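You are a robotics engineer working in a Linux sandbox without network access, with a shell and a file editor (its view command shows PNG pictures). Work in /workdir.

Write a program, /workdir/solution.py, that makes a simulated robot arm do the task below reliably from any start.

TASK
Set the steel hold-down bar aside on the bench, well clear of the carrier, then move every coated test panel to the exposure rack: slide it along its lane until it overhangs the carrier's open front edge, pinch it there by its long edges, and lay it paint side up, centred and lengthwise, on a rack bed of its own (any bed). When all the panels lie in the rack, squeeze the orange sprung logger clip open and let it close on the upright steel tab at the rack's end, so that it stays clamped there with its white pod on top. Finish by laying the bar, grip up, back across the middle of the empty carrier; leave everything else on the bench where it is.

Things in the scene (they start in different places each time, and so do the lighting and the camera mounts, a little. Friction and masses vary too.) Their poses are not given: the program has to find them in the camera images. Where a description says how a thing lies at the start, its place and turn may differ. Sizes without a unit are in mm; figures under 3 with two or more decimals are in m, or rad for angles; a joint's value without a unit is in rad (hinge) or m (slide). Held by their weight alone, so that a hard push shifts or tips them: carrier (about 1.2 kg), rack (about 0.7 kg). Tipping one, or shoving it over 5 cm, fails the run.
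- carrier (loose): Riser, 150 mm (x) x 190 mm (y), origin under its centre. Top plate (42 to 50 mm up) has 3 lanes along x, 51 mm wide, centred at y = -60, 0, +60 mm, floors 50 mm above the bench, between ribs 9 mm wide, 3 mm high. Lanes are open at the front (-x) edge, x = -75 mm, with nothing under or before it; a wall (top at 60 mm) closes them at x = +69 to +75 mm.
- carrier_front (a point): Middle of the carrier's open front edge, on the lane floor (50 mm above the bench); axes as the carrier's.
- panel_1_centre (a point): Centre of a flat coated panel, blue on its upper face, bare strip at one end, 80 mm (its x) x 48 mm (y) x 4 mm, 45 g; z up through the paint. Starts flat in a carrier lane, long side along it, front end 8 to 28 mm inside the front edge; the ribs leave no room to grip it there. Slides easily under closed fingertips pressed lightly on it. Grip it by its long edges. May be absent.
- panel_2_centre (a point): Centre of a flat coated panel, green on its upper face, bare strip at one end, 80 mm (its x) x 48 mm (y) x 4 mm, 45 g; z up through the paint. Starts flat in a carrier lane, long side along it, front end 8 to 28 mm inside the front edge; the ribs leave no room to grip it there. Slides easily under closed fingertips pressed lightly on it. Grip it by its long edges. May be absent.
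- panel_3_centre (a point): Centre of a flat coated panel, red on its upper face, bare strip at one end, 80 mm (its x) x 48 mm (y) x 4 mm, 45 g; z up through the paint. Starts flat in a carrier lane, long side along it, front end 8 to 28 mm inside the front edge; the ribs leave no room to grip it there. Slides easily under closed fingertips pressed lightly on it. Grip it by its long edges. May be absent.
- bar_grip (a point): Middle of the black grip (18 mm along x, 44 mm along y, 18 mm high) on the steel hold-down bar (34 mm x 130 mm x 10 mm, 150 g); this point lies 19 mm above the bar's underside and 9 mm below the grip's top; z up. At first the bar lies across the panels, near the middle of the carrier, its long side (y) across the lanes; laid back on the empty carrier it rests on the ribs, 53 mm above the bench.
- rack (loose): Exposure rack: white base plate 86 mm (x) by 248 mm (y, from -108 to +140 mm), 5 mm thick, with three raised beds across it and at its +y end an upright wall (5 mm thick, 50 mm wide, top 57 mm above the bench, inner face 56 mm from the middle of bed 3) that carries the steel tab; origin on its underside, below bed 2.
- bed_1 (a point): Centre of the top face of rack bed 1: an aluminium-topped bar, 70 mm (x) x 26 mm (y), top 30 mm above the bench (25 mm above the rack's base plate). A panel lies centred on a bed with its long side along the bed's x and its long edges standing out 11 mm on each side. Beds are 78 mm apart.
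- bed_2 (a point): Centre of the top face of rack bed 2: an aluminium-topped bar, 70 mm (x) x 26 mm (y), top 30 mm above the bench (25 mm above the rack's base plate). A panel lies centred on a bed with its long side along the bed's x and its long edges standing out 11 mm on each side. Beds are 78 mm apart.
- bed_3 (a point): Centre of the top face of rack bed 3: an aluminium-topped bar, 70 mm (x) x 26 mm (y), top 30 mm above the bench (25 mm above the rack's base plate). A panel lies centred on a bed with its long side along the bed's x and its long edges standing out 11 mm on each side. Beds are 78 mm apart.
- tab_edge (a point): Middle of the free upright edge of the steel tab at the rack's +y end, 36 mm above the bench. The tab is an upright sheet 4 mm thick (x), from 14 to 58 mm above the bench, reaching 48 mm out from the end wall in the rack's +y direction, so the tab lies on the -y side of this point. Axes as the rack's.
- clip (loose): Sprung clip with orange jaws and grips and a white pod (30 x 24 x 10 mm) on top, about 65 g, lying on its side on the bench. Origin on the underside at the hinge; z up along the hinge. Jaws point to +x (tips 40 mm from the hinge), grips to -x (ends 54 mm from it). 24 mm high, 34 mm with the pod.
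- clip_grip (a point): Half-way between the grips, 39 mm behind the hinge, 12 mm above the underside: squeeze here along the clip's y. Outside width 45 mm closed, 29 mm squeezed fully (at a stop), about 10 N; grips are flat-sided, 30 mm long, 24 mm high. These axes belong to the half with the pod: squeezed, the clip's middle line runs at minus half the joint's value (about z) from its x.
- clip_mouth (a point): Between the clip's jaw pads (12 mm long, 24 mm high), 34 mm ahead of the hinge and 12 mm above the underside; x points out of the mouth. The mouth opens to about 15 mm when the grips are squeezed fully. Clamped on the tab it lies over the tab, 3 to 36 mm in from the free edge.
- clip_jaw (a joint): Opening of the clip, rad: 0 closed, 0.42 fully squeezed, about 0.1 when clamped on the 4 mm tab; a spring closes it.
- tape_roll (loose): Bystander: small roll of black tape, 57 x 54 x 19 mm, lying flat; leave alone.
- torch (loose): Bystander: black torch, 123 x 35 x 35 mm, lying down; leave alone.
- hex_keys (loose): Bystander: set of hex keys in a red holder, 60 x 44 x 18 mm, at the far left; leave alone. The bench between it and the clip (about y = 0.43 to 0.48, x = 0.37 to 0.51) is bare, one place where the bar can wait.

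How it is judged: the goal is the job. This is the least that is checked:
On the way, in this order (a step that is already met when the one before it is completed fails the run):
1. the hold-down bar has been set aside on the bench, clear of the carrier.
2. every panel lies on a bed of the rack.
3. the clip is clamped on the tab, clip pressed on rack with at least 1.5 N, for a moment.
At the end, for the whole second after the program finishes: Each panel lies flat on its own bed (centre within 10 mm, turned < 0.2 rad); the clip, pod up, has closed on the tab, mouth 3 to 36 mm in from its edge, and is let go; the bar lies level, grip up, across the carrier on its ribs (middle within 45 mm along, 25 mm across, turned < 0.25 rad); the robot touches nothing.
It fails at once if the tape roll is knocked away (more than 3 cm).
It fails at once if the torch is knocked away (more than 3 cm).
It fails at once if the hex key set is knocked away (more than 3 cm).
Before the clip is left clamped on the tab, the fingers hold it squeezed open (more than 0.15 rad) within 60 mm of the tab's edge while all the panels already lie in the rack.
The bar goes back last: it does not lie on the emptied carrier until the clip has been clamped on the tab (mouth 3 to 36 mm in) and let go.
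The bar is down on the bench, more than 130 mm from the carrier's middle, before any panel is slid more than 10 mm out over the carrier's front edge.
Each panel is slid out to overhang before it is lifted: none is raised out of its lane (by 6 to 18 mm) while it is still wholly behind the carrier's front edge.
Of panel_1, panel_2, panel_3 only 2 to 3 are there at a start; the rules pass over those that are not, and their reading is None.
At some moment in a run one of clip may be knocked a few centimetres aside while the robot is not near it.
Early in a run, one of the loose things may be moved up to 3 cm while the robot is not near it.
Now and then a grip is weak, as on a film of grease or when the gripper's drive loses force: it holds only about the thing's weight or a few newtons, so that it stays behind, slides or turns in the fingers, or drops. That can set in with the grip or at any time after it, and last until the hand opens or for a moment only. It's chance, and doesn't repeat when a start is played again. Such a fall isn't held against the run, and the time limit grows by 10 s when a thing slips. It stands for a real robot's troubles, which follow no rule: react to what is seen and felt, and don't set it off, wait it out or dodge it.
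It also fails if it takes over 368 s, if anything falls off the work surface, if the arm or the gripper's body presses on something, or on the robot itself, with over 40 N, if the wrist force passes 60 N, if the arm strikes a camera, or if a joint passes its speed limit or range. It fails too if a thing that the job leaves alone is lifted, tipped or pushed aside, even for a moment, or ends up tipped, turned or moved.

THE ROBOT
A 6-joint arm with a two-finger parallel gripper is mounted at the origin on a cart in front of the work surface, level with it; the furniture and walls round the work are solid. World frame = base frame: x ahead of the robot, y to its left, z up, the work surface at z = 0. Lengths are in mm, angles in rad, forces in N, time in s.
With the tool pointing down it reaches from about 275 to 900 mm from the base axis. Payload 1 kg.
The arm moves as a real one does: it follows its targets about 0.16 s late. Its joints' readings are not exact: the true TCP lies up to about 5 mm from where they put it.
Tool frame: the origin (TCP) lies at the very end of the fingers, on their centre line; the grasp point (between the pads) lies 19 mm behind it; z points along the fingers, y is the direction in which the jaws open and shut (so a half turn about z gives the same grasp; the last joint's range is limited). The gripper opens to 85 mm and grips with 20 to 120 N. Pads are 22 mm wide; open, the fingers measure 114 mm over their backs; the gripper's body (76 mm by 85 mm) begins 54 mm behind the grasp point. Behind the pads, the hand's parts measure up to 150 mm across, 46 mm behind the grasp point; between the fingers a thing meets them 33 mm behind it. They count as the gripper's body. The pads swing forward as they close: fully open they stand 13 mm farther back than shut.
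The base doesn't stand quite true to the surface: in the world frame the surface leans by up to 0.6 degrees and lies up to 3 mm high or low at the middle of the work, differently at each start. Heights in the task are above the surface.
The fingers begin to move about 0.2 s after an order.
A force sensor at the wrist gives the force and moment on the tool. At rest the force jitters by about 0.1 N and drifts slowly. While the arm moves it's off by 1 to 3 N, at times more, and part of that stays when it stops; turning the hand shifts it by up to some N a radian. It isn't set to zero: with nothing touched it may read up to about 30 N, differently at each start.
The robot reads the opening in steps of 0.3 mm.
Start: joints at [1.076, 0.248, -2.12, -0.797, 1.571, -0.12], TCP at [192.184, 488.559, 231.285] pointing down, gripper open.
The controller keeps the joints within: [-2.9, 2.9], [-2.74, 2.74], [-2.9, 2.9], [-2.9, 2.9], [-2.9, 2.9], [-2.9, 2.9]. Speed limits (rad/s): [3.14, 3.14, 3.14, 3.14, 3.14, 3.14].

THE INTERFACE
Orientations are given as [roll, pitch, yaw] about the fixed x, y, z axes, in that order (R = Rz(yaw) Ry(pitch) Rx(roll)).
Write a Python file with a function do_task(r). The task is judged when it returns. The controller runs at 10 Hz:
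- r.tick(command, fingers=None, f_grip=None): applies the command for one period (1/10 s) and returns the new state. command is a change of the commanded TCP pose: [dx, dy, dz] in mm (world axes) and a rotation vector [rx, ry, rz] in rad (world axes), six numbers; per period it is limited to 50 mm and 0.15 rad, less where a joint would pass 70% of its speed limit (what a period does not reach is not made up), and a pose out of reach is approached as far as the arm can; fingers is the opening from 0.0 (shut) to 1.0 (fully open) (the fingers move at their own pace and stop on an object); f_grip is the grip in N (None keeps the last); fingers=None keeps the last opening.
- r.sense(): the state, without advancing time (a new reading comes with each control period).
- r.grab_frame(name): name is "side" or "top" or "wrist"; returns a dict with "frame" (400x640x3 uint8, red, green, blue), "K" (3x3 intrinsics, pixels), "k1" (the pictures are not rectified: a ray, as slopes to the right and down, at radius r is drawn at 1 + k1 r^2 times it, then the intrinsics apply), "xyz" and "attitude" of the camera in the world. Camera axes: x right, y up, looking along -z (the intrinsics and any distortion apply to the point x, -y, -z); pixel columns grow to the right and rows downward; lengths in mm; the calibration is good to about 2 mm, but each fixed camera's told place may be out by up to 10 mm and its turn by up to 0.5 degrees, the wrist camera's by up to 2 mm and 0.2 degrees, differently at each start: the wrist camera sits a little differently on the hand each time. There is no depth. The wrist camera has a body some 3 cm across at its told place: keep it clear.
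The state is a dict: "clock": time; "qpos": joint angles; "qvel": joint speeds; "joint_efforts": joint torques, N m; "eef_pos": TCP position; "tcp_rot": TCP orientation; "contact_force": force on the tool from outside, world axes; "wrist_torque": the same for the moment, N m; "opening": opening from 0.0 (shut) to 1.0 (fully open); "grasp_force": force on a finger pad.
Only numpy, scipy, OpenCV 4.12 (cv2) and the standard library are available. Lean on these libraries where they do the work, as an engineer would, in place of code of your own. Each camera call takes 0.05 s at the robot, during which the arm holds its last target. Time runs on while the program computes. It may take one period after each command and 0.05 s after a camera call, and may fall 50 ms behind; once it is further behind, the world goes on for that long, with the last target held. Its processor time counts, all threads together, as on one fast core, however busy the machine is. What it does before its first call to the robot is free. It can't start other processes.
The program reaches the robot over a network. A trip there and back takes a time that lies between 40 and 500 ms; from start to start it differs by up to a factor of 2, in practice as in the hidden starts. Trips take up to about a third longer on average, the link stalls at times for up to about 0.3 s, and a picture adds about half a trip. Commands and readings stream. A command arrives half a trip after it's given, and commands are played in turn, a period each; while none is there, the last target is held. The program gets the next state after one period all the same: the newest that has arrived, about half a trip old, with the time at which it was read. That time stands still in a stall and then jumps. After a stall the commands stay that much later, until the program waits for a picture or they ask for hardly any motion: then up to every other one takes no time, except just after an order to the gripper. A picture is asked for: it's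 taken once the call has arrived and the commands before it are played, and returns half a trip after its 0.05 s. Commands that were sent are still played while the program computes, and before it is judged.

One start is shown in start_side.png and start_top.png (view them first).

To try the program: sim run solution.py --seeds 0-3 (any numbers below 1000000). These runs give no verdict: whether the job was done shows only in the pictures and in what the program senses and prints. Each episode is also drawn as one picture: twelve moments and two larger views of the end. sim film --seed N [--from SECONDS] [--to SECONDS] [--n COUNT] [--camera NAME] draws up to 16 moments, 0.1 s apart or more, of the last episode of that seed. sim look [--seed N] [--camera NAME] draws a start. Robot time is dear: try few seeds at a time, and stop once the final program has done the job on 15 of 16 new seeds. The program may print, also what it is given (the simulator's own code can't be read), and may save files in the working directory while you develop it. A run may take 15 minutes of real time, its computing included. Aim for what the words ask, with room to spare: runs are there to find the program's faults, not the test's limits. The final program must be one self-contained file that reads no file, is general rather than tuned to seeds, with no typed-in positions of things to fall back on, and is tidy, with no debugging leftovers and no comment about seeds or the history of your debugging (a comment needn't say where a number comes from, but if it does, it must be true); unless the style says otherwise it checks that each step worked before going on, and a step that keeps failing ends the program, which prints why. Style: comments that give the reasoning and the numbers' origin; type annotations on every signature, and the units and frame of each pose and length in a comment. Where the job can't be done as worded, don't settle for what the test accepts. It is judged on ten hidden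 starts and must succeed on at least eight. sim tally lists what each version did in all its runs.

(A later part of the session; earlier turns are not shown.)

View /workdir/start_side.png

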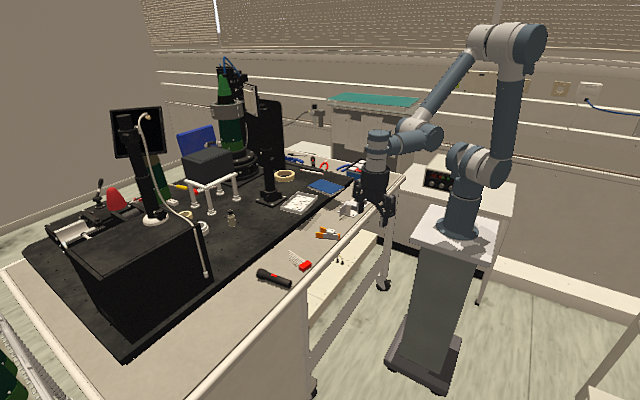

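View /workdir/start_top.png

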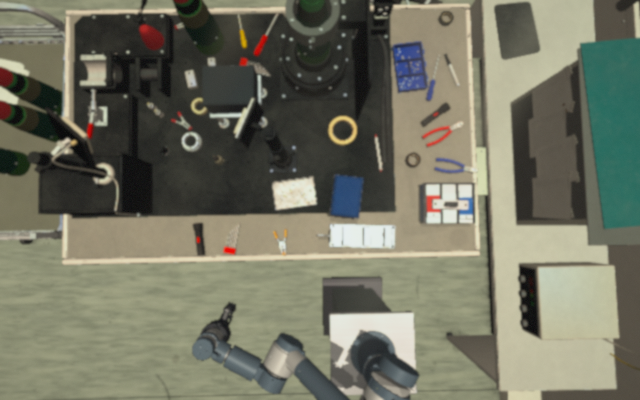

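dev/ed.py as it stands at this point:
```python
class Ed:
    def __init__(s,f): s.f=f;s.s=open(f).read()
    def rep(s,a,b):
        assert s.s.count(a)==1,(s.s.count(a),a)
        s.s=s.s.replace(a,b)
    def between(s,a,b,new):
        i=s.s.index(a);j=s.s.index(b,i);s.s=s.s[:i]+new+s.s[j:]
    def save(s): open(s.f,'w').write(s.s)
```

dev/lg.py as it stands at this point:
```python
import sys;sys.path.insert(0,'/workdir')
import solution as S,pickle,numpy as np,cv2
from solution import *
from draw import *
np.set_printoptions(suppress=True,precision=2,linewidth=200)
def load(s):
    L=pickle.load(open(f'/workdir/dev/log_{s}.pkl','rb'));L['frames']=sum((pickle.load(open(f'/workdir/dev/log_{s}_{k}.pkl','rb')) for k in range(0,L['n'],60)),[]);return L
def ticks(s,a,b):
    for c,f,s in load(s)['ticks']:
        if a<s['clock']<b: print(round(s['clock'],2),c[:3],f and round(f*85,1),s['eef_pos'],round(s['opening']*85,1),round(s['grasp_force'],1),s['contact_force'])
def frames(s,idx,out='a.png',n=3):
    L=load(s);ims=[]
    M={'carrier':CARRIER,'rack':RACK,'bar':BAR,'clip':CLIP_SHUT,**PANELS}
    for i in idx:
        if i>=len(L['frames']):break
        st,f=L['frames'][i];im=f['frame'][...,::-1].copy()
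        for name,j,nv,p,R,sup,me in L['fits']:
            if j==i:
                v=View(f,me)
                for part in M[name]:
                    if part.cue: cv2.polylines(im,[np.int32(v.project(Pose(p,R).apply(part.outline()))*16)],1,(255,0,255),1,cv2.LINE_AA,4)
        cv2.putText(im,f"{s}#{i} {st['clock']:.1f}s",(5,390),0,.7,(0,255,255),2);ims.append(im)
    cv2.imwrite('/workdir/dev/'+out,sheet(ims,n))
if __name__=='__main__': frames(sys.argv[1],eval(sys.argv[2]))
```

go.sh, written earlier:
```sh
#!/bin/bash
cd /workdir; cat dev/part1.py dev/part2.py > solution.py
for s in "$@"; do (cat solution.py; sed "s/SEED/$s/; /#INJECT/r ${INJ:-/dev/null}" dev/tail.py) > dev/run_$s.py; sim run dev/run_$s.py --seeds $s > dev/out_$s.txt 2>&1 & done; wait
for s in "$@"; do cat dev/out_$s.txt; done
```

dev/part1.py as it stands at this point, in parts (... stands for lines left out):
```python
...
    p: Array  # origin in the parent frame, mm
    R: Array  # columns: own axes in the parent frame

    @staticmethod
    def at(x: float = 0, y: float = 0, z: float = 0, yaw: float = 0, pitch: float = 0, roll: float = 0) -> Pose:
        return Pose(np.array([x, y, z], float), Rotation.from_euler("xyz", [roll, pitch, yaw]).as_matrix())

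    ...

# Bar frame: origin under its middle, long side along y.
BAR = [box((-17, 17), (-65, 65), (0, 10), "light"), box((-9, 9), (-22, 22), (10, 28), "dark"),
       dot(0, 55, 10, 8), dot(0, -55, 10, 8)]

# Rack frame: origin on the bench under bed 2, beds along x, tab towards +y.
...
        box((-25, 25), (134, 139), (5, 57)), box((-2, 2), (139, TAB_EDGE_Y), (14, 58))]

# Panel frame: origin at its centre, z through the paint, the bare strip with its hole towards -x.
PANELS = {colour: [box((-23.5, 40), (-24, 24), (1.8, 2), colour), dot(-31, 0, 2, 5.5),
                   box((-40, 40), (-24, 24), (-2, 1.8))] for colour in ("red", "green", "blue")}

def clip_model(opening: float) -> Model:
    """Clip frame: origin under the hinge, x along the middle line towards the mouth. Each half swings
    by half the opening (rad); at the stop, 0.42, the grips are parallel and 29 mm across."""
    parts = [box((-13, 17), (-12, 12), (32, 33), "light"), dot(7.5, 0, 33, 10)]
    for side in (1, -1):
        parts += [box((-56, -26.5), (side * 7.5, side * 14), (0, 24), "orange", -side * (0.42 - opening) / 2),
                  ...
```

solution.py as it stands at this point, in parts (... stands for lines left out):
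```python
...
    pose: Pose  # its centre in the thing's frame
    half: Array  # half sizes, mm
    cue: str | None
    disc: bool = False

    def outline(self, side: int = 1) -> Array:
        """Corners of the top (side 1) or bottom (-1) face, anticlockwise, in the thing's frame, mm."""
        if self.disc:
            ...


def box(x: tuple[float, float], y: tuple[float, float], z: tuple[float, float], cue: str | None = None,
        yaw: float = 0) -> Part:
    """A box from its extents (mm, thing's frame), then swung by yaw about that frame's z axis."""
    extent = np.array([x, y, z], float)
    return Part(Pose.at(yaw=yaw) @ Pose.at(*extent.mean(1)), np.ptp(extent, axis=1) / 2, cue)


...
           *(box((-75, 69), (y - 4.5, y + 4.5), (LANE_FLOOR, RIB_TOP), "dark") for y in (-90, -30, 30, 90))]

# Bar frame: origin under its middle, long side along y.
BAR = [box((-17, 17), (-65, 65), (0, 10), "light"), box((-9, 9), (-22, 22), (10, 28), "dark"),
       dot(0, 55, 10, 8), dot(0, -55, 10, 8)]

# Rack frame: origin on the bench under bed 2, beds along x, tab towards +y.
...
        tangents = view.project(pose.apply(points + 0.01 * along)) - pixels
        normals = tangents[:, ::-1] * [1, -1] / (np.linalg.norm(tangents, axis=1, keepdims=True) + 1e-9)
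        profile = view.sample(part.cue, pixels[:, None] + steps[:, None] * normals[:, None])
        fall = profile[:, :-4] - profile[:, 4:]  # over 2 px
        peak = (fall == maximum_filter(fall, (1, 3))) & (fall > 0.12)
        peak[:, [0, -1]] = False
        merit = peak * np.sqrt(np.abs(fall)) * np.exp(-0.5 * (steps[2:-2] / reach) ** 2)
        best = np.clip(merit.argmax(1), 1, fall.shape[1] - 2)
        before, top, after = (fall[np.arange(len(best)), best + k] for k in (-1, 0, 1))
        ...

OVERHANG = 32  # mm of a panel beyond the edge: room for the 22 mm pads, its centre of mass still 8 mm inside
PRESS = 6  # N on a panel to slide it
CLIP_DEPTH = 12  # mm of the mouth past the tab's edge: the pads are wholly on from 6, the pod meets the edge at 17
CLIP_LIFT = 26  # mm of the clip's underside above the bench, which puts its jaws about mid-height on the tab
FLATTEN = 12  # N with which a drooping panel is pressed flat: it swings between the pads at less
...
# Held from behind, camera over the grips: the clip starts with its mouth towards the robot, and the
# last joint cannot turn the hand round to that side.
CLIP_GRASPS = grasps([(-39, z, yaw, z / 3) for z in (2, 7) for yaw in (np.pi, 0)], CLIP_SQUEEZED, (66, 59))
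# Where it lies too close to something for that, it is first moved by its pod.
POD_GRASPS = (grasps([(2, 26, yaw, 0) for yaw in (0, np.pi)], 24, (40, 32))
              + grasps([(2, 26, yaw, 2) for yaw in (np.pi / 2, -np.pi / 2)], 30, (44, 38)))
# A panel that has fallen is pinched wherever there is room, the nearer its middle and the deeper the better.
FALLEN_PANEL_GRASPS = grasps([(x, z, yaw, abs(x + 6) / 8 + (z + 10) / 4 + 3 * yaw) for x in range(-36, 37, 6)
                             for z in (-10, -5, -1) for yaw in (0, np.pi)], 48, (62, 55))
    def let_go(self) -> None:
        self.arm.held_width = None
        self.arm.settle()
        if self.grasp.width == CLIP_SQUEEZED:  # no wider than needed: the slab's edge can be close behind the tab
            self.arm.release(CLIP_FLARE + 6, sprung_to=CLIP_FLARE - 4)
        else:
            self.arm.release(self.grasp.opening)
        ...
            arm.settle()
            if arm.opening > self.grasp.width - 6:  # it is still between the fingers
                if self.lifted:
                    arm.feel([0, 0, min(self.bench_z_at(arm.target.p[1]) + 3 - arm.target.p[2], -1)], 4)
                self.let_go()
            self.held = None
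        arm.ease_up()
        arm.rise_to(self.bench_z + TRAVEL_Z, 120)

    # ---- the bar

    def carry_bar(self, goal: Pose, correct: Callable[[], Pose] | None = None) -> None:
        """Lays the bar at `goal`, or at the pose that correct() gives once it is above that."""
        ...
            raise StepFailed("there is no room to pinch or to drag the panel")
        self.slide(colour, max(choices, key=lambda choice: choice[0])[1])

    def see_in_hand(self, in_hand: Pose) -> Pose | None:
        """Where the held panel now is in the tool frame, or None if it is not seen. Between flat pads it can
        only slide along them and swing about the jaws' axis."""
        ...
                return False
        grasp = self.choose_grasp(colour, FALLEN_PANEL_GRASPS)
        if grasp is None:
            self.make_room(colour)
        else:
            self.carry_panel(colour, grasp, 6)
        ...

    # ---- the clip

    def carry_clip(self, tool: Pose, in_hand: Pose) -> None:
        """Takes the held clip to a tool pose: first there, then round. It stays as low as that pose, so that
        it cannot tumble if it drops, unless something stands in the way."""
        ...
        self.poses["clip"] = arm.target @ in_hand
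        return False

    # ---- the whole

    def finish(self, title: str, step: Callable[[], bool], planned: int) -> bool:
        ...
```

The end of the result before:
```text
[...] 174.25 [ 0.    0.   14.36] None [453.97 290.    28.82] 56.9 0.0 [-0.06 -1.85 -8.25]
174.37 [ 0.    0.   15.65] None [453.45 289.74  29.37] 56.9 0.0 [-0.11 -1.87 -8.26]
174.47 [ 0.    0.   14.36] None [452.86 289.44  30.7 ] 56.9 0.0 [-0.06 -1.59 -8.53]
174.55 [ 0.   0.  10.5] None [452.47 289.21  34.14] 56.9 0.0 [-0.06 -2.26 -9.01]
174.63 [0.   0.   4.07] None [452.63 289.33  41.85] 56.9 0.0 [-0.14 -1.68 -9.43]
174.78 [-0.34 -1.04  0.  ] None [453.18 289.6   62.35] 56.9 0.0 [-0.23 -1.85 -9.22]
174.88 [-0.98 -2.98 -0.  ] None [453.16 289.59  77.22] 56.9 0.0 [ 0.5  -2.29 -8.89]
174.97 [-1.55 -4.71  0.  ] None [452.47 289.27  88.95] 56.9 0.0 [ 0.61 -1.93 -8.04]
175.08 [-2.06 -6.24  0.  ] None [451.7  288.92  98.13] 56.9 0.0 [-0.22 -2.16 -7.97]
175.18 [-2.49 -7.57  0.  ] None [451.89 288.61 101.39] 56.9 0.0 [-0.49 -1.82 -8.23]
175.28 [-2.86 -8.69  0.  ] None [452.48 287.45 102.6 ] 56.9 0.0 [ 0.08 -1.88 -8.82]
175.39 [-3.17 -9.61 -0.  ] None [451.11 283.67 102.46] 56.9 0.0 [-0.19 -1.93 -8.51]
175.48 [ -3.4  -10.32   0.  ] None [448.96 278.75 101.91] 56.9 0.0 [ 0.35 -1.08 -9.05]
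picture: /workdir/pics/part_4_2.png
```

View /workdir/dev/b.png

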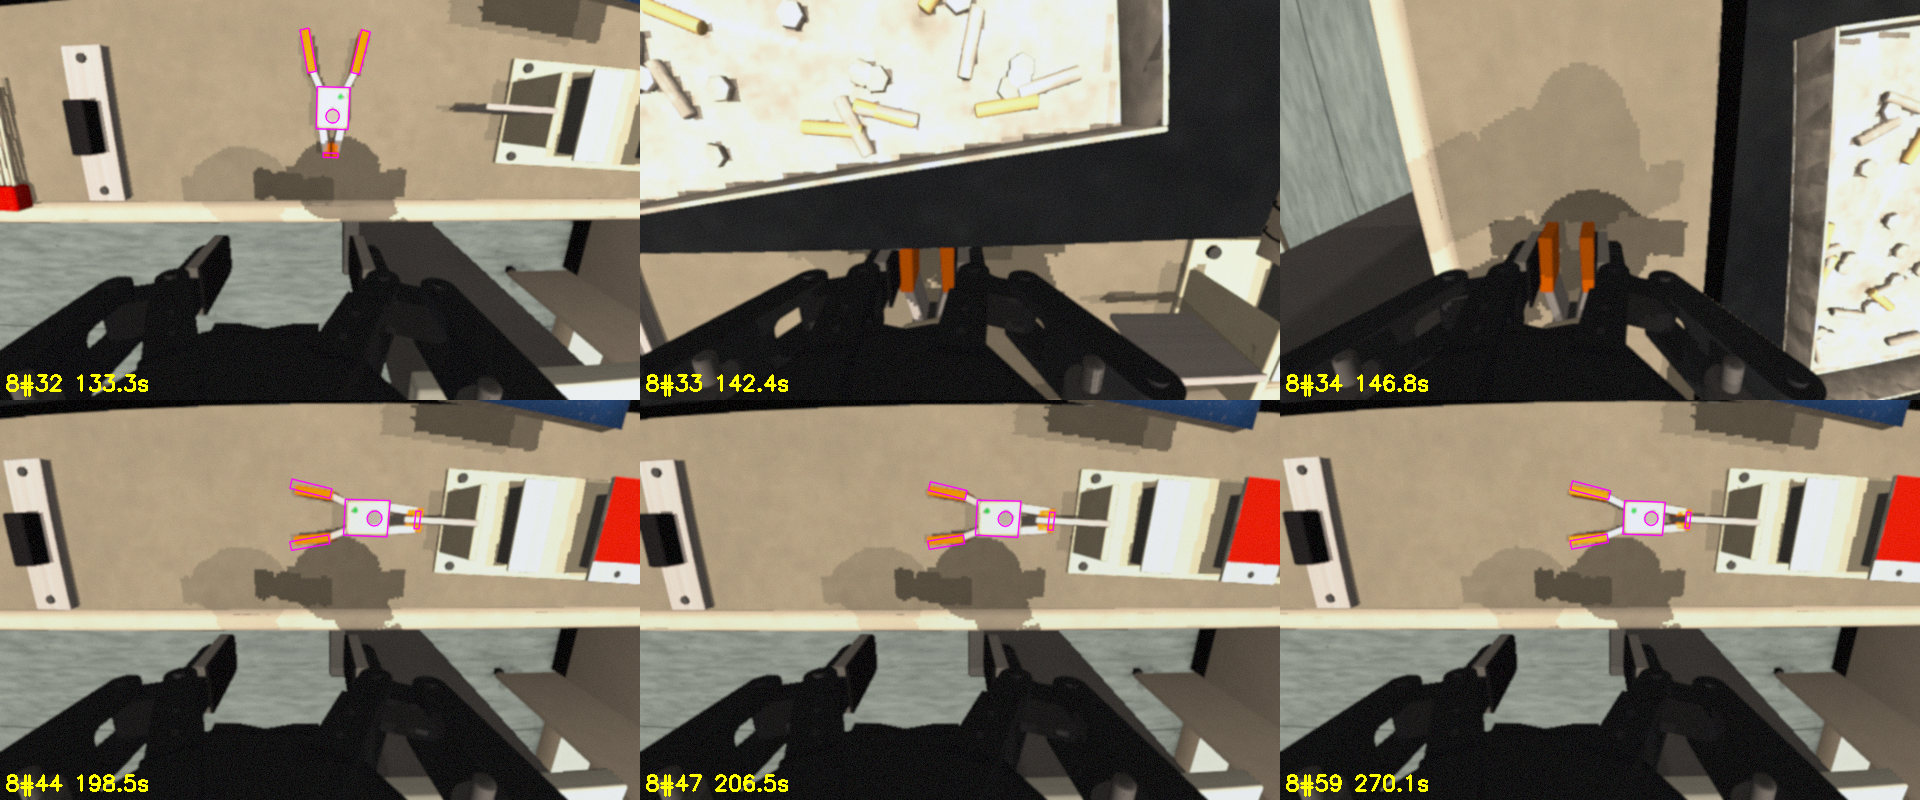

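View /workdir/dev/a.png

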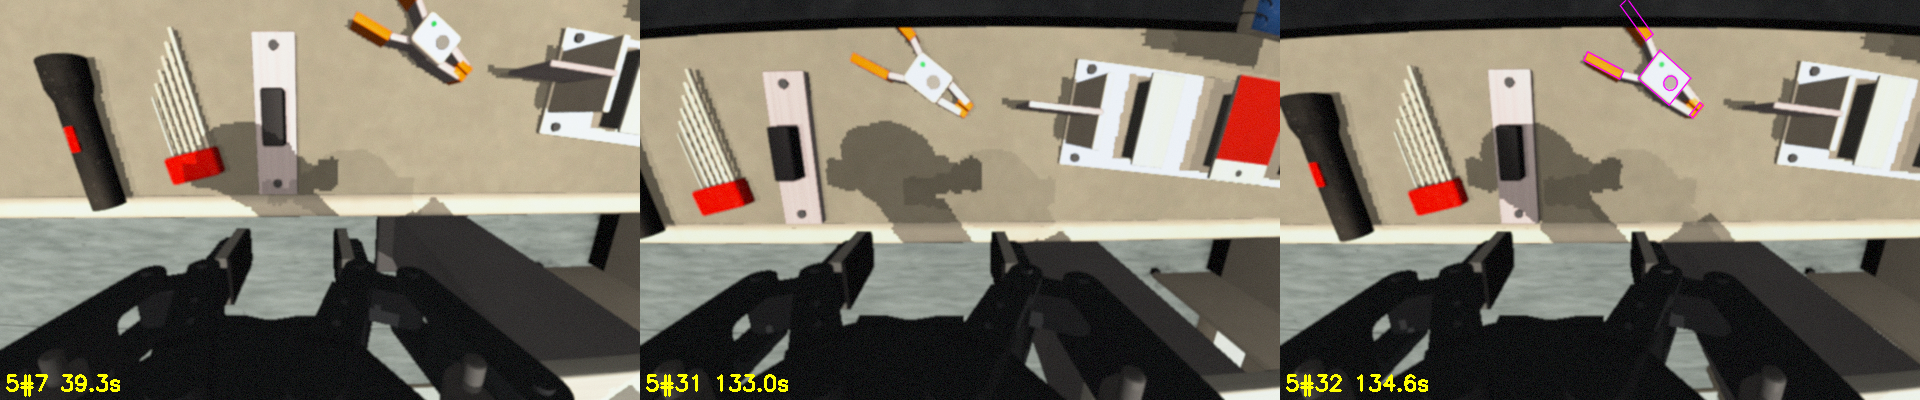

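View /workdir/pics/part_4_2.png

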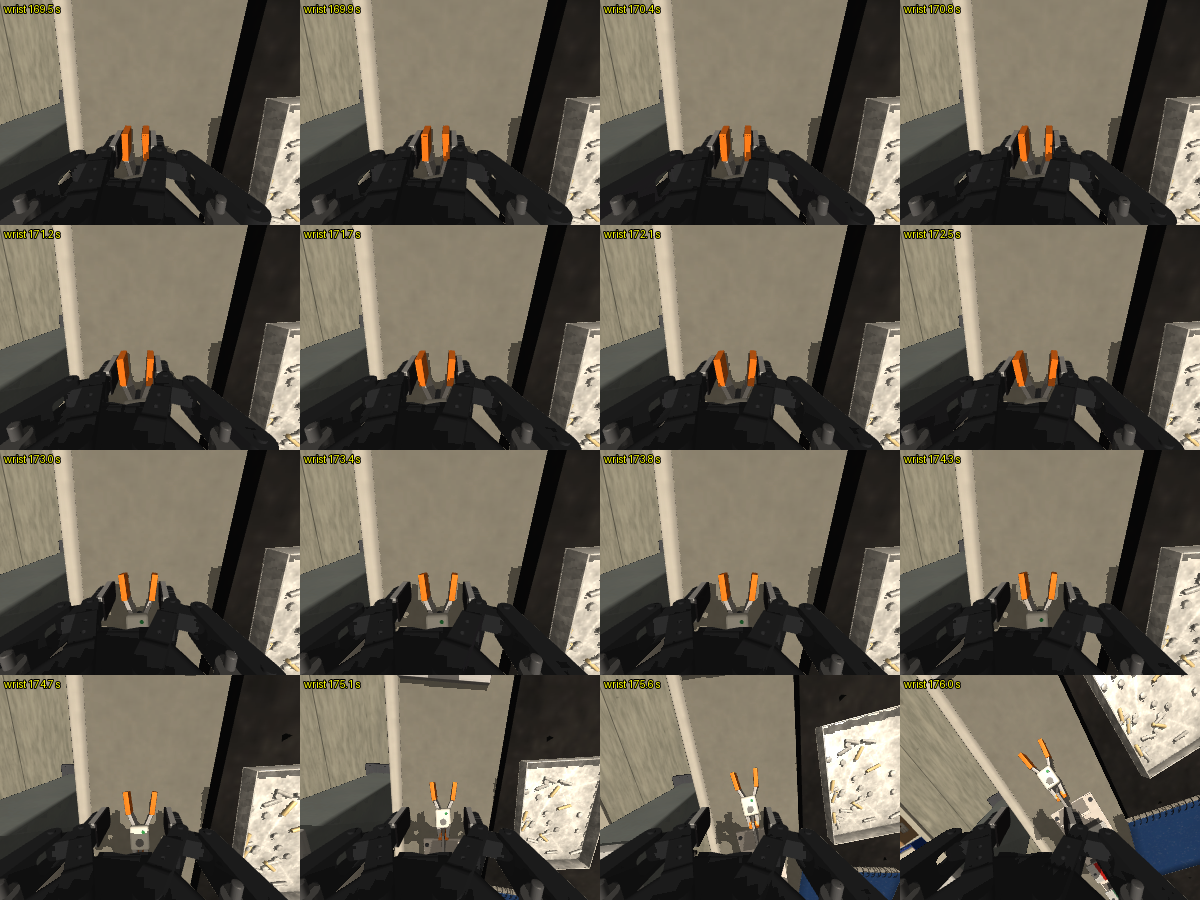

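```bash
cd /workdir/dev; cat > inj_clip.py <<'E'
def _run(self):
    global CLIP_DEPTH,CLIP_LIFT
    self.survey();self.poses.pop('bar')
    arm=self.arm
    for D,H,low in TRIALS:
        rack = self.find("rack", 250, self.poses["rack"].apply([0, 40, 0]))
        clip = self.find("clip", 220)
        tab = rack.level() @ Pose.at(0, TAB_EDGE_Y, 0, -np.pi / 2)
        self.say(f"RESULT {tab.inv().apply(clip.apply(CLIP_MOUTH))} tilt {clip.tilt:.3f}")
        if D is None: break
        self.say(f"TRIAL {D} {H} {low}")
        try:
            grasp = self.choose_grasp("clip", CLIP_GRASPS)
            in_hand = self.pick("clip", grasp, 35, 4);in_hand = Pose(in_hand.p * [1, 0, 1], in_hand.R)
            self.carry_clip(self.tool_for(tab @ Pose.at(-56, 0, H), in_hand), in_hand)
            b=arm.feel(tab.R[:, 0] * (22 + D), 9, 2.5)
            self.say(f"bump {b} {tab.inv().apply((arm.target @ in_hand).apply(CLIP_MOUTH))}")
            if low:
                b=arm.feel([0,0,-8],2.5,1.5);self.say(f"down {b} {tab.inv().apply((arm.target @ in_hand).apply(CLIP_MOUTH))}")
            self.let_go();self.poses["clip"] = arm.target @ in_hand
        except StepFailed as f: self.say(str(f));self.recover()
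TRIALS=[(23,38,1),(24,26,0),(30,38,1),(None,0,0)]
Job.run=_run
E
INJ=dev/inj_clip.py ./go.sh 2 8 | grep -v "fit#.*\(carrier\|rack\)"
```

```text
seed 2: ran (123.02 s, 6.09 s of it while the program computed)
  peaks (forces smoothed over 0.04 s; joint_speed as a share of its limit): {'wrist_N': 6.52, 'joint_speed': 0.37}
  printed:
      10.2 s  DBG rack [471.04  41.55  -4.74] 0.88 joint [471.06  41.74  -3.98] 0.70
      10.2 s  DBG carrier [ 472.71 -239.83   -6.19] 0.86 joint [ 472.83 -239.68   -5.53] 0.81
      10.2 s     fit#3 clip [411.75 273.69  -6.04] yaw -2.906 tilt 0.019 sup 0.94
      10.2 s  DBG clip [411.75 273.69  -6.04] 0.94 joint [412.18 274.42  -1.85] 0.86
      21.0 s     fit#7 clip [412.83 274.67  -2.95] yaw -2.889 tilt 0.041 sup 0.82
      21.0 s  RESULT [-42.84 -74.84  12.88] tilt 0.041
      21.0 s  TRIAL 23 38 1
      38.2 s  bump False [23.  0. 50.]
      40.2 s  down True [23.    0.   47.15]
      54.2 s     fit#11 clip [457.03 238.41  30.5 ] yaw -1.511 tilt 0.025 sup 0.74
      54.2 s  RESULT [24.09  0.7  48.61] tilt 0.025
      54.2 s  TRIAL 24 26 0
      71.5 s  bump False [24. -0. 38.]
      85.5 s     fit#15 clip [456.97 232.97  11.96] yaw -1.494 tilt 0.283 sup 0.71
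      85.5 s  RESULT [14.72  0.74 38.26] tilt 0.283
      85.5 s  TRIAL 30 38 1
     105.5 s  bump False [30. -0. 50.]
     107.1 s  down True [30.   -0.   48.39]
     121.0 s     fit#19 clip [456.7  221.97  30.82] yaw -1.488 tilt 0.030 sup 0.75
     121.0 s  RESULT [25.2   0.81 47.19] tilt 0.030
seed 2 drawn, picture: /workdir/pics/film_17_2.png
1 run
seed 8: ran (124.17 s, 7.25 s of it while the program computed)
  peaks (forces smoothed over 0.04 s; joint_speed as a share of its limit): {'wrist_N': 4.01, 'joint_speed': 0.37}
  printed:
       9.8 s  DBG rack [448.95 -23.92  -2.58] 0.94 joint [448.97 -23.42  -1.2 ] 0.76
       9.8 s  DBG carrier [ 521.68 -262.87   -2.43] 0.86 joint [ 521.39 -262.77   -1.47] 0.73
       9.8 s     fit#3 clip [450.3  239.26  -5.2 ] yaw 3.024 tilt 0.059 sup 0.86
       9.8 s  DBG clip [450.3  239.26  -5.2 ] 0.86 joint [449.67 239.93  -3.1 ] 0.75
      19.8 s     fit#7 clip [450.49 241.45  -3.9 ] yaw 3.016 tilt 0.057 sup 0.67
      19.8 s  RESULT [-80.29 -44.41   9.09] tilt 0.057
      19.8 s  TRIAL 23 38 1
      37.0 s  bump False [23.  0. 50.]
      40.0 s  down True [23.   0.  44.3]
      53.7 s     fit#11 clip [457.87 173.66  29.68] yaw -1.607 tilt 0.013 sup 0.57
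      53.7 s  RESULT [23.83  1.65 44.54] tilt 0.013
      53.7 s  TRIAL 24 26 0
      71.8 s  bump False [24.  0. 38.]
      85.4 s     fit#15 clip [455.97 166.92  15.23] yaw -1.599 tilt 0.336 sup 0.67
      85.4 s  RESULT [14.62  1.36 40.48] tilt 0.336
      85.4 s  TRIAL 30 38 1
     105.0 s  bump False [30.  0. 50.]
     108.7 s  down False [30.  0. 42.]
     122.2 s     fit#19 clip [455.62 163.28  -2.31] yaw -1.605 tilt 0.041 sup 0.64
     122.2 s  RESULT [ 6.27  1.3  11.03] tilt 0.041
seed 8 drawn, picture: /workdir/pics/film_18_8.png
1 run
```

```bash
cd /workdir/dev; python3 - <<'E'
from ed import Ed
e=Ed('part1.py')
e.rep('''        fall = profile[:, :-4] - profile[:, 4:]  # over 2 px
''','''        fall = profile[:, :-4] - profile[:, 4:]  # over 2 px
        if part.either_way:
            fall = np.abs(fall)
''')
e.rep("    disc: bool = False\n","    disc: bool = False\n    either_way: bool = False  # it can also be darker than what it lies on\n")
e.rep("        yaw: float = 0) -> Part:","        yaw: float = 0, either_way: bool = False) -> Part:")
e.rep("np.ptp(extent, axis=1) / 2, cue)","np.ptp(extent, axis=1) / 2, cue, either_way=either_way)")
e.rep('(0, 10), "light"), box((-9, 9), (-22, 22), (10, 28), "dark"),\n       dot','(0, 10), "light", either_way=True), box((-9, 9), (-22, 22), (10, 28), "dark"),\n       dot')
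e.save()
E
cat part1.py part2.py > ../solution.py
cat > t7.py <<'E'
from lg import *
import solution as S
M={'carrier':CARRIER,'rack':RACK,'bar':BAR,'clip':CLIP_SHUT,**PANELS}
def get(s,names,pred=lambda j,sup:True):
    L=load(s);return [([View(L['frames'][k][1],me) for k in range(j-nv+1,j+1)],Pose(p,R),name) for name,j,nv,p,R,sup,me in L['fits'] if name in names and nv==2 and sup>.5]
def opt(mk,q,st,D):
    score=lambda q:np.mean([refine(V,mk(q,n),p,ANYHOW).support for V,p,n in D])
    b=score(q);print(q,b)
    for it in range(3):
        for i in range(len(q)):
            for sg in (1,-1):
                t=q.copy();t[i]+=sg*st[i];c=score(t)
                if c>b+.003:b,q=c,t;break
        print(q,b)
    print(np.array([refine(V,mk(q,n),p,ANYHOW).support for V,p,n in D]));return q
D=get(1,PANELS)[:9:2]+get(5,PANELS)[::2]
opt(lambda q,c:[box((q[0],40),(-24,24),(1.8,2),c),dot(q[1],0,2,q[2])],np.array([-23.5,-31,5.5]),[.4,.4,.4],D)
D=get(1,['bar'])+get(5,['bar'])+get(4,['bar'])[:4]
opt(lambda q,c:[BAR[0],box((-q[2],q[2]),(-q[3],q[3]),(10,q[4]),'dark'),dot(0,q[0],10,q[1]),dot(0,-q[0],10,q[1])],np.array([55,8,9,22,28.]),[.5,.5,.4,.4,1],D)
D=get(8,['clip'])[:2]+get(2,['clip'])[:2]
ims=[]
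for k,(V,p,n) in enumerate(D):
    m=(CLIP_SHUT,CLIP_ON_TAB)[k%2];ims.append(draw(S,V[1],[(m,p)],5,crop=450))
cv2.imwrite('a.png',sheet(ims,2))
E
python3 t7.py
```

View /workdir/dev/a.png

```text
[-23.5 -31.    5.5] 0.8359788359788358
[-23.1 -31.4   5.5] 0.9395199847007076
[-22.7 -31.8   5.5] 0.9823101931535666
[-23.1 -32.2   5.5] 0.9995218971122585
[1. 1. 1. 1. 1. 1. 1. 1. 1.]
[55.  8.  9. 22. 28.] 0.8528858480171821
[55.   8.5  9.  21.6 27. ] 0.8862363060782474
[55.   8.5  9.  21.6 27. ] 0.8862363060782474
[55.   8.5  9.  21.6 27. ] 0.8862363060782474
[0.93 0.87 0.86 0.77 0.9  0.98 0.94 0.87 0.86]
```

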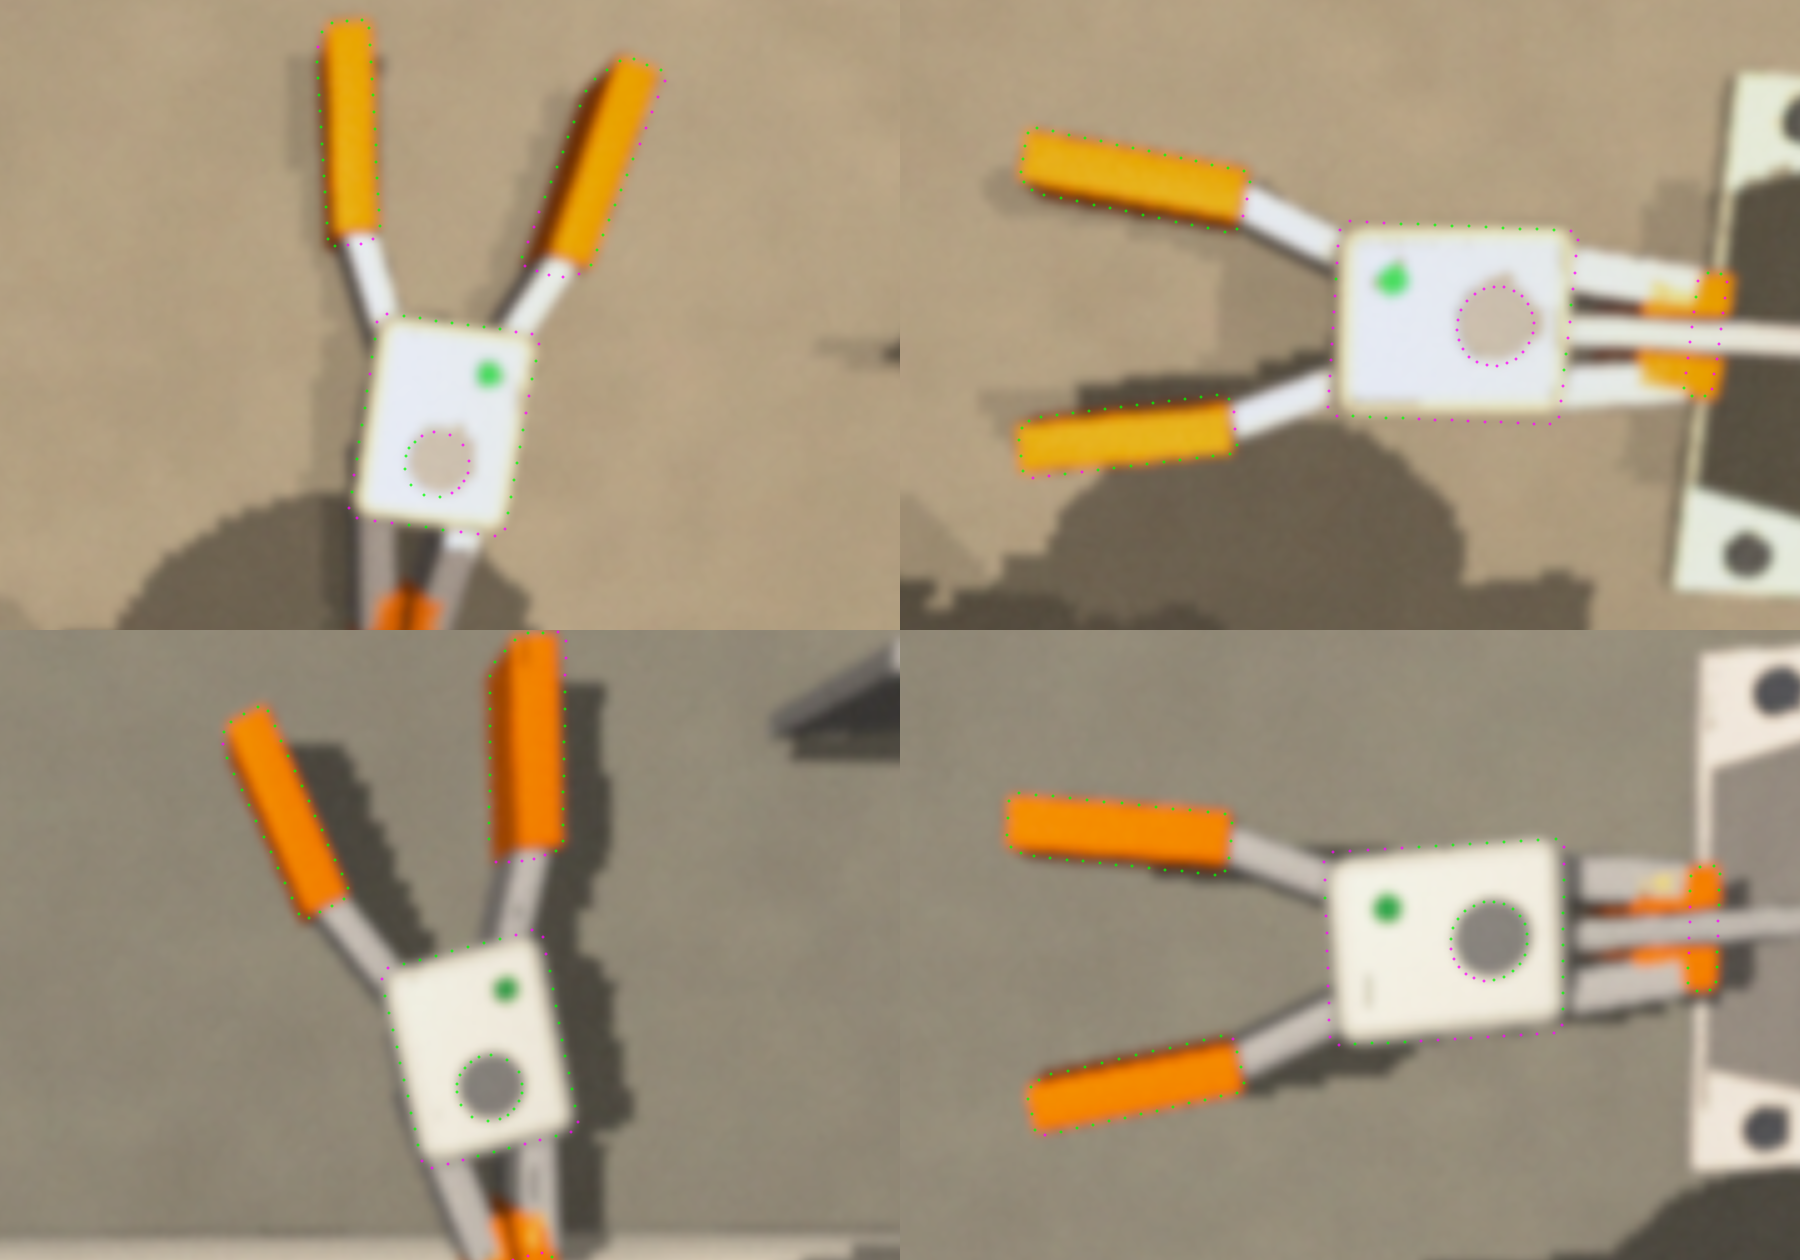

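```bash
cd /workdir/dev; cat > t8.py <<'E'
exec(open('t7.py').read().split("D=get(1,PANELS)")[0])
D=[]
for s in (8,2,1,4):
    d=get(s,['clip']);D+=[(V,p,0 if i==0 else .1) for i,(V,p,n) in enumerate(d[:2])]
def mk(q,o):
    T=Pose.at(yaw=o/2)
    parts=[box((q[0],q[1]),(-q[2],q[2]),(32,33),"light",o/2),dot(q[3],q[3]*o/2,33,10)]
    for side in (1,-1):
        parts+=[box((q[4],q[5]),(side*q[6],side*q[7]),(0,24),"orange",-side*(.42-o)/2),box((-26, 40), (0, side * 9), (0, 23)),box((q[8],q[9]),(side*.5,side*q[10]),(23,24),"orange",side*o/2)]
    return parts
opt(mk,np.array([-13,17,12,7.5,-56,-26.5,7.5,14,36.5,40,6]),[.5]*11,D)
E
python3 t8.py
```

```text
[-13.   17.   12.    7.5 -56.  -26.5   7.5  14.   36.5  40.    6. ] 0.7229565791355247
[-12.5  16.5  11.5   7.5 -56.  -27.    7.5  14.   36.   40.5   6. ] 0.8009528295024064
[-12.   16.5  11.5   7.5 -56.  -27.5   7.5  14.   36.   40.5   6. ] 0.8107990146039821
[-12.   16.5  11.5   7.5 -55.5 -27.5   7.5  14.   36.   40.5   6. ] 0.815357000962506
[0.72 0.74 0.87 0.88 0.86 0.87 0.78 0.8 ]
```

```bash
cd /workdir/dev; python3 - <<'E'
from ed import Ed
e=Ed('part1.py')
e.rep("box((-23.5, 40), (-24, 24), (1.8, 2), colour), dot(-31, 0, 2, 5.5)","box((-23, 40), (-24, 24), (1.8, 2), colour), dot(-32, 0, 2, 5.5)")
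e.rep("dot(0, 55, 10, 8), dot(0, -55, 10, 8)","dot(0, 55, 10, 8.5), dot(0, -55, 10, 8.5)")
e.between("    parts = [box((-13, 17)","    return parts",'''    parts = [box((-12, 16.5), (-11.5, 11.5), (32, 33), "light", opening / 2), dot(7.5, 0, 33, 10)]  # the pod's top
    for side in (1, -1):  # a grip, the tip of a jaw, and the arm between them
        parts += [box((-55.5, -27.5), (side * 7.5, side * 14), (0, 24), "orange", -side * (0.42 - opening) / 2),
                  box((36, 40.5), (side * 0.5, side * 6), (23, 24), "orange", side * opening / 2),
                  box((-26, 40), (0, side * 9), (0, 23))]
''')
e.save()
e=Ed('part2.py')
e.between("CLIP_DEPTH = 12","FLATTEN =",'''# The jaws' friction alone often lets the clip's tail sag to the bench. So it goes on high and deep enough
# for the front of its pod to rest on the tab's top edge, which keeps it level, its mouth 46 mm up.
CLIP_DEPTH = 21.5  # mm of the mouth past the free edge: the pod overlaps from 17, the hinge meets the edge at 25
CLIP_LIFT = 42  # mm of the clip's underside above the bench on the way in: the pod passes 8 mm over the tab
''')
e.between("# Where it lies too close to something for that","# A panel that has fallen","")
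e.between("    @staticmethod\n    def pressing_pose","    def see_in_hand","")
e.rep("    # ---- the bar\n",'''    def pressing_pose(self, name: str, shift: Array) -> Pose:
        """Tool pose for dragging a panel or the clip by `shift` (world, mm). The clip is pressed on its pod, the
        hand's narrow side towards the slab. A panel is pressed 16 mm behind its middle, which keeps the load
        over the support when the front end hangs out."""
        thing = self.poses[name]
        if name == "clip":
            return hand_down(*thing.apply([4, 0, 34]))
        behind = -16 * thing.R.T @ shift / np.linalg.norm(shift)
        return hand_down(*thing.apply([*behind[:2], 2]), wrap(thing.yaw, np.pi))

    def slide(self, name: str, shift: Array) -> None:
        """Drags a panel or the clip by `shift` (world, mm) under the closed fingertips."""
        arm, thing, tool = self.arm, self.poses[name], self.pressing_pose(name, shift)
        above = 4 + 14 * np.tan(thing.tilt)  # a corner of the fingertips meets a sloping face earlier
        self.travel(tool.raised(30), 0)
        arm.set_opening(0)
        arm.move(tool.raised(above), 120)
        arm.settle()
        zero = arm.mean_force()
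        if not arm.feel([0, 0, -2 * above - 2]):
            raise StepFailed("the fingertips met nothing to press on")
        self.say(f"DBG touch dz {arm.target.p[2] - tool.p[2]:.2f}")
        depth, start = PRESS / arm.STIFFNESS, arm.target
        arm.move(start.raised(-depth))
        arm.pause(0.4)
        for u in np.linspace(0, 1, int(np.linalg.norm(shift) / 1.6) + 4):  # 16 mm/s on average
            # A tenth of the force error a period is what the loop bears with 0.8 s of delay.
            depth += np.clip(0.1 * (PRESS - (arm.force - zero)[2]) / arm.STIFFNESS, -0.1, 0.05)
            arm.tick(Pose(start.p + shift * u * u * (3 - 2 * u), start.R).raised(-depth))
        arm.pause(0.4)
        arm.ease_up()
        self.poses[name] = Pose(thing.p + shift, thing.R)

    def make_room(self, name: str, options: Sequence[Grasp]) -> None:
        """Drags a panel or the clip that is hemmed in to where one of the grasps has most room, well on the bench."""
        thing, obstacles, choices = self.poses[name], self.others(name), []
        grid = np.array(list(product(np.linspace(-1, 1, 9), np.linspace(-1, 1, 5), [1])))
        top = thing.apply(np.vstack([part.pose.apply(grid * part.half) for part in self.models[name] if not part.disc]))
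        hands = [(thing @ grasp.tool).apply(hand_points(grasp.opening)) for grasp in options]
        touching = min(clearance(top, obstacles), 1)
        for heading, distance in product(thing.yaw + np.arange(12) * np.pi / 6, (20, 35, 55, 75)):
            shift = distance * np.array([np.cos(heading), np.sin(heading), 0])
            fingers = self.pressing_pose(name, shift).apply(hand_points(0))
            if thing.tilt < 0.7 and thing.p[0] + shift[0] > BENCH_EDGE_X + 30 and all(
                    clearance(top + part * shift, obstacles) > touching - 1
                    and clearance(fingers + part * shift, obstacles) > 1 for part in np.linspace(0, 1, 5)):
                room = max(clearance(hand + shift, obstacles) for hand in hands)
                choices.append((min(room, 10) - 0.04 * distance, shift))
        if not choices:
            raise StepFailed("there is no room to grip it or to drag it")
        self.say(f"dragging the {name} clear")
        self.slide(name, max(choices, key=lambda choice: choice[0])[1])

    # ---- the bar
''')
e.rep("self.make_room(colour)","self.make_room(colour, grasps([(x, -1, 0, 0) for x in (-30, 0, 30)], 48, (60,)))")
e.between("    def carry_clip","    # ---- the whole",'''    def carry_clip(self, ready: Pose, in_hand: Pose) -> None:
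        """Takes the held clip to the tool pose in front of the tab. It travels 12 mm above the bench, so that
        it cannot tumble if it drops, unless something stands in the way; and it is turned only once it is
        clear of the tab and the slab."""
        arm, obstacles = self.arm, self.others("clip")
        body = in_hand.apply([(x, y, z) for x in range(-55, 41, 5) for y in (-12, 0, 12) for z in (0, 12, 24)])
        points = np.vstack([body, hand_points(CLIP_SQUEEZED)])
        arm.ease_up()
        arm.rise_to(ready.p[2] - CLIP_LIFT + 12, 80)
        start = arm.target
        staging = np.array([min(ready.p[0], PARKING_X + 10), ready.p[1], start.p[2]])
        if any(clearance(Pose(start.p + part * (staging - start.p), start.R).apply(points), obstacles) < 1
               for part in np.linspace(0.2, 1, 9)) and abs(wrap(ready.yaw - start.yaw)) > 0.3:
            arm.rise_to(ready.p[2] + 45, 80)
        self.move_over(Pose(staging, start.R), 200)
        self.move_over(Pose(staging, ready.R))
        arm.rise_to(ready.p[2], 120)
        arm.move(ready, 120)

    def grips_row(self) -> int:
        """The row where the clip's orange grips end between the pads; it shifts if the clip turns or slides."""
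        return int(np.flatnonzero(np.sum(self.arm.look().cue("orange")[190:330, 240:340] > 0.4, 1) > 5).max(initial=0))

    def clamp_clip(self) -> bool:
        arm = self.arm
        rack = self.find("rack", 250, self.poses["rack"].apply([0, 40, 0]))
        clip = self.find("clip", 220)
        tab = rack.level() @ Pose.at(0, TAB_EDGE_Y, 0, -np.pi / 2)  # on the bench under the free edge, x into the tab
        depth, aside, height = tab.inv().apply(clip.apply(CLIP_MOUTH))
        self.say(f"DBG clip {clip.p} {clip.yaw:.3f} {clip.tilt:.3f} depth {depth:.1f} {aside:.1f} {height:.1f}")
        # Only its jaws can hold it up there. One that has sagged is put on anew while there is time for that.
        if 6 < depth < 32 and abs(aside) < 5 and 24 < height < 54 and clip.tilt < (0.2 if arm.state["clock"] < 270 else 0.4):
            return True
        grasp = self.choose_grasp("clip", CLIP_GRASPS)
        if grasp is None:
            self.make_room("clip", CLIP_GRASPS[:1])
            return False
        in_hand = self.pick("clip", grasp, 35, 4)
        in_hand = Pose(in_hand.p * [1, 0, 1], in_hand.R)  # squeezed, its middle line is the tool's
        before = self.grips_row()
        run_up = 22  # mm from the mouth to the edge: the jaws' tips swing past 16 mm from it
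        self.carry_clip(self.tool_for(tab @ Pose.at(-CLIP_MOUTH[0] - run_up, 0, CLIP_LIFT), in_hand), in_hand)
        after = self.grips_row()
        self.say(f"DBG grips {before} {after}")
        if abs(after - before) > 4 or not arm.grip_is_firm:
            raise StepFailed("the clip has shifted in the fingers")
        if arm.feel(tab.R[:, 0] * (run_up + CLIP_DEPTH), 12, 1.5):  # the rack slides at little more than that
            depth = tab.inv().apply((arm.target @ in_hand).apply(CLIP_MOUTH))[0]
            self.say(f"DBG bumped {depth:.1f}")
            if depth < 10:
                arm.move(Pose(arm.target.p - tab.R[:, 0] * (run_up + depth), arm.target.R), 60)
                raise StepFailed("the clip's jaws met the tab's edge")
        b = arm.feel([0, 0, -15], 3.5, 1.5)  # until the pod rests on the tab
        self.say(f"DBG down {b} {tab.inv().apply((arm.target @ in_hand).apply(CLIP_MOUTH))}")
        self.let_go()
        self.poses["clip"] = arm.target @ in_hand
        return False

''')
e.rep("self.arm.release(CLIP_FLARE + 6, sprung_to=CLIP_FLARE - 4)","self.arm.release(CLIP_FLARE + 4, sprung_to=CLIP_FLARE - 4)")
e.rep("# no wider than needed: the slab's edge can be close behind the tab","# no wider than needed: the slab can be close behind the tab")
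e.rep("arm.feel([0, 0, min(self.bench_z_at(arm.target.p[1]) + 3 - arm.target.p[2], -1)], 4)","arm.feel([0, 0, min(self.bench_z_at(arm.target.p[1]) - 2 - arm.target.p[2], -1)], 5)")
e.save()
E
./go.sh 5 6 7 9 > /dev/null; cat > sh.sh <<'E'
for s in "$@"; do grep -v "fit#\|DBG \(rack\|carrier\|touch\|red\|green\|blue\)\|drawn\|^1 run\|printed" /workdir/dev/out_$s.txt; grep "fit#" /workdir/dev/out_$s.txt | grep -v "fit#3 " | awk '{n=$4; s=$NF; if(s>0 && (!(n in m)||s<m[n]))m[n]=s} END{for(k in m)printf "%s:%s ",k,m[k]; print ""}'; done
E
bash sh.sh 5 6 7 9
```

```text
seed 5: ran (233.07 s, 12.52 s of it while the program computed)
  peaks (forces smoothed over 0.04 s; joint_speed as a share of its limit): {'wrist_N': 9.53, 'joint_speed': 0.39}
      10.3 s  DBG clip [473.19 353.82  -1.78] 0.93 joint [472.89 353.75  -2.  ] 0.71
      26.9 s  DBG park 425.0 492.0 458.5 0.8
      43.3 s  bar aside: done
      51.9 s  counting the panels: done
      76.3 s  DBG in hand [0.02 0.23 1.35] 0.010 0.95
      78.5 s  DBG in hand [-0.2   0.35  0.18] 0.049 0.97
      90.6 s  red panel onto the rack: done
     115.6 s  DBG in hand [-0.19  0.26  0.7 ] 0.009 0.97
     117.8 s  DBG in hand [-0.27  0.28 -0.08] 0.037 0.96
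     129.9 s  green panel onto the rack: done
     137.1 s  DBG clip [502.76 343.72  -2.86] -2.224 0.048 depth -42.5 -2.4 12.7
     137.1 s  dragging the clip clear
     158.8 s  DBG clip [428.78 352.73  -2.63] -2.224 0.029 depth -44.3 -76.7 13.1
     170.7 s  DBG grips 97 97
     178.0 s  DBG down True [21.5   0.   46.89]
     191.6 s  DBG clip [480.98 285.47  30.83] -1.657 0.007 depth 22.5 1.1 47.4
     191.6 s  clip onto the tab: done
     195.8 s  red panel onto the rack: done
     199.1 s  green panel onto the rack: done
     208.5 s  the grip on the bar is weak: gripping again
     230.9 s  bar back: done
clip:0.67 red:0.98 carrier:0.91 rack:0.93 green:1.00 bar:0.65 
seed 6: ran (249.72 s, 12.78 s of it while the program computed)
  peaks (forces smoothed over 0.04 s; joint_speed as a share of its limit): {'wrist_N': 10.96, 'joint_speed': 0.4}
      10.4 s  DBG clip [440.53 259.76   0.25] 0.93 joint [439.83 259.71   1.53] 0.69
      28.0 s  DBG park 365.0 564.0 464.5 -0.8
      41.4 s  bar aside: done
      50.8 s  counting the panels: done
      75.7 s  DBG in hand [0.21 0.09 1.23] 0.006 0.95
      78.2 s  DBG in hand [0.11 0.2  0.05] 0.054 0.97
      90.1 s  red panel onto the rack: done
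     115.5 s  the grip on the green is weak: gripping again
     119.7 s  DBG in hand [-0.08  0.25  0.75] 0.023 0.95
     122.1 s  DBG in hand [-0.1   0.4   0.15] 0.056 0.98
     133.9 s  green panel onto the rack: done
     161.1 s  DBG in hand [-0.23  0.05  0.63] 0.013 0.95
     163.3 s  DBG in hand [-0.27  0.16 -0.09] 0.047 0.97
     175.2 s  blue panel onto the rack: done
     183.1 s  DBG clip [438.29 278.68   0.7 ] -2.428 0.039 depth -56.2 -9.5 12.3
     195.4 s  DBG grips 103 103
     202.9 s  DBG down True [21.5   0.   46.81]
     217.2 s  DBG clip [423.27 210.98  34.98] -1.536 0.010 depth 22.9 1.9 47.6
     217.2 s  clip onto the tab: done
     247.5 s  bar back: done
clip:0.82 red:0.96 carrier:0.89 rack:0.92 blue:1.00 green:0.98 bar:0.73 
seed 7: ran (258.82 s, 14.46 s of it while the program computed)
  peaks (forces smoothed over 0.04 s; joint_speed as a share of its limit): {'wrist_N': 19.43, 'joint_speed': 0.39}
       9.8 s  DBG clip [442.6  254.64  -3.91] 0.97 joint [442.25 254.77  -1.42] 0.65
      21.1 s  the grip on the bar is weak: gripping again
      29.4 s  DBG park 365.0 564.0 464.5 -5.6
      43.4 s  bar aside: done
      52.5 s  counting the panels: done
      75.8 s  DBG in hand [0.48 0.23 1.29] 0.001 0.94
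      77.7 s  DBG in hand [ 0.27  0.41 -0.03] 0.047 0.95
      88.7 s  red panel onto the rack: done
     113.5 s  DBG in hand [ 0.21  0.3  -0.1 ] 0.025 0.93
     115.3 s  DBG in hand [ 0.19  0.37 -0.64] 0.048 0.95
     125.9 s  green panel onto the rack: done
     150.3 s  DBG in hand [-0.6   0.58 -5.95] 0.018 0.93
     157.6 s  blue panel onto the rack: the panel did not come up firmly held
     167.8 s  DBG in hand [ 0.13  0.2  -0.47] 0.031 0.95
     169.5 s  DBG in hand [ 0.05  0.08 -0.72] 0.039 0.95
     180.5 s  blue panel onto the rack: done
     184.0 s  red panel onto the rack: done
     187.6 s  green panel onto the rack: done
     195.0 s  DBG clip [413.29 268.44  -1.66] -2.572 0.040 depth -136.9 -91.6 13.7
     206.7 s  DBG grips 101 101
     213.7 s  DBG down True [21.5   0.   47.27]
     226.9 s  DBG clip [463.73 116.67  31.31] -1.652 0.010 depth 21.7 1.8 47.9
     226.9 s  clip onto the tab: done
     256.7 s  bar back: done
clip:0.84 red:0.97 carrier:0.91 rack:0.90 blue:0.97 green:0.95 bar:0.82 
seed 9: ran (201.98 s, 10.87 s of it while the program computed)
  peaks (forces smoothed over 0.04 s; joint_speed as a share of its limit): {'wrist_N': 8.3, 'joint_speed': 0.39}
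      10.1 s  DBG clip [435.74 358.88  -3.59] 0.97 joint [435.3  358.84  -2.52] 0.77
      27.1 s  DBG park 423.0 539.0 480.0 -4.7
      42.7 s  bar aside: done
      51.6 s  counting the panels: done
      75.1 s  DBG in hand [-0.34  0.12  1.1 ] 0.015 0.95
      77.2 s  DBG in hand [-0.39  0.18  0.29] 0.043 0.96
      88.8 s  red panel onto the rack: done
     114.6 s  DBG in hand [-0.55  0.19  1.08] 0.013 0.95
     117.0 s  DBG in hand [-0.57  0.26  0.47] 0.037 0.95
     128.8 s  blue panel onto the rack: done
     136.2 s  DBG clip [420.04 338.24  -3.4 ] -2.873 0.033 depth -119.5 -47.8 11.6
     148.8 s  DBG grips 101 100
     156.3 s  DBG down True [21.5   0.   46.09]
     170.4 s  DBG clip [447.51 228.38  31.63] -1.443 0.012 depth 22.5 1.4 47.1
     170.4 s  clip onto the tab: done
     199.8 s  bar back: done
clip:0.78 red:1.00 carrier:0.92 rack:0.88 blue:1.00 bar:0.86
```

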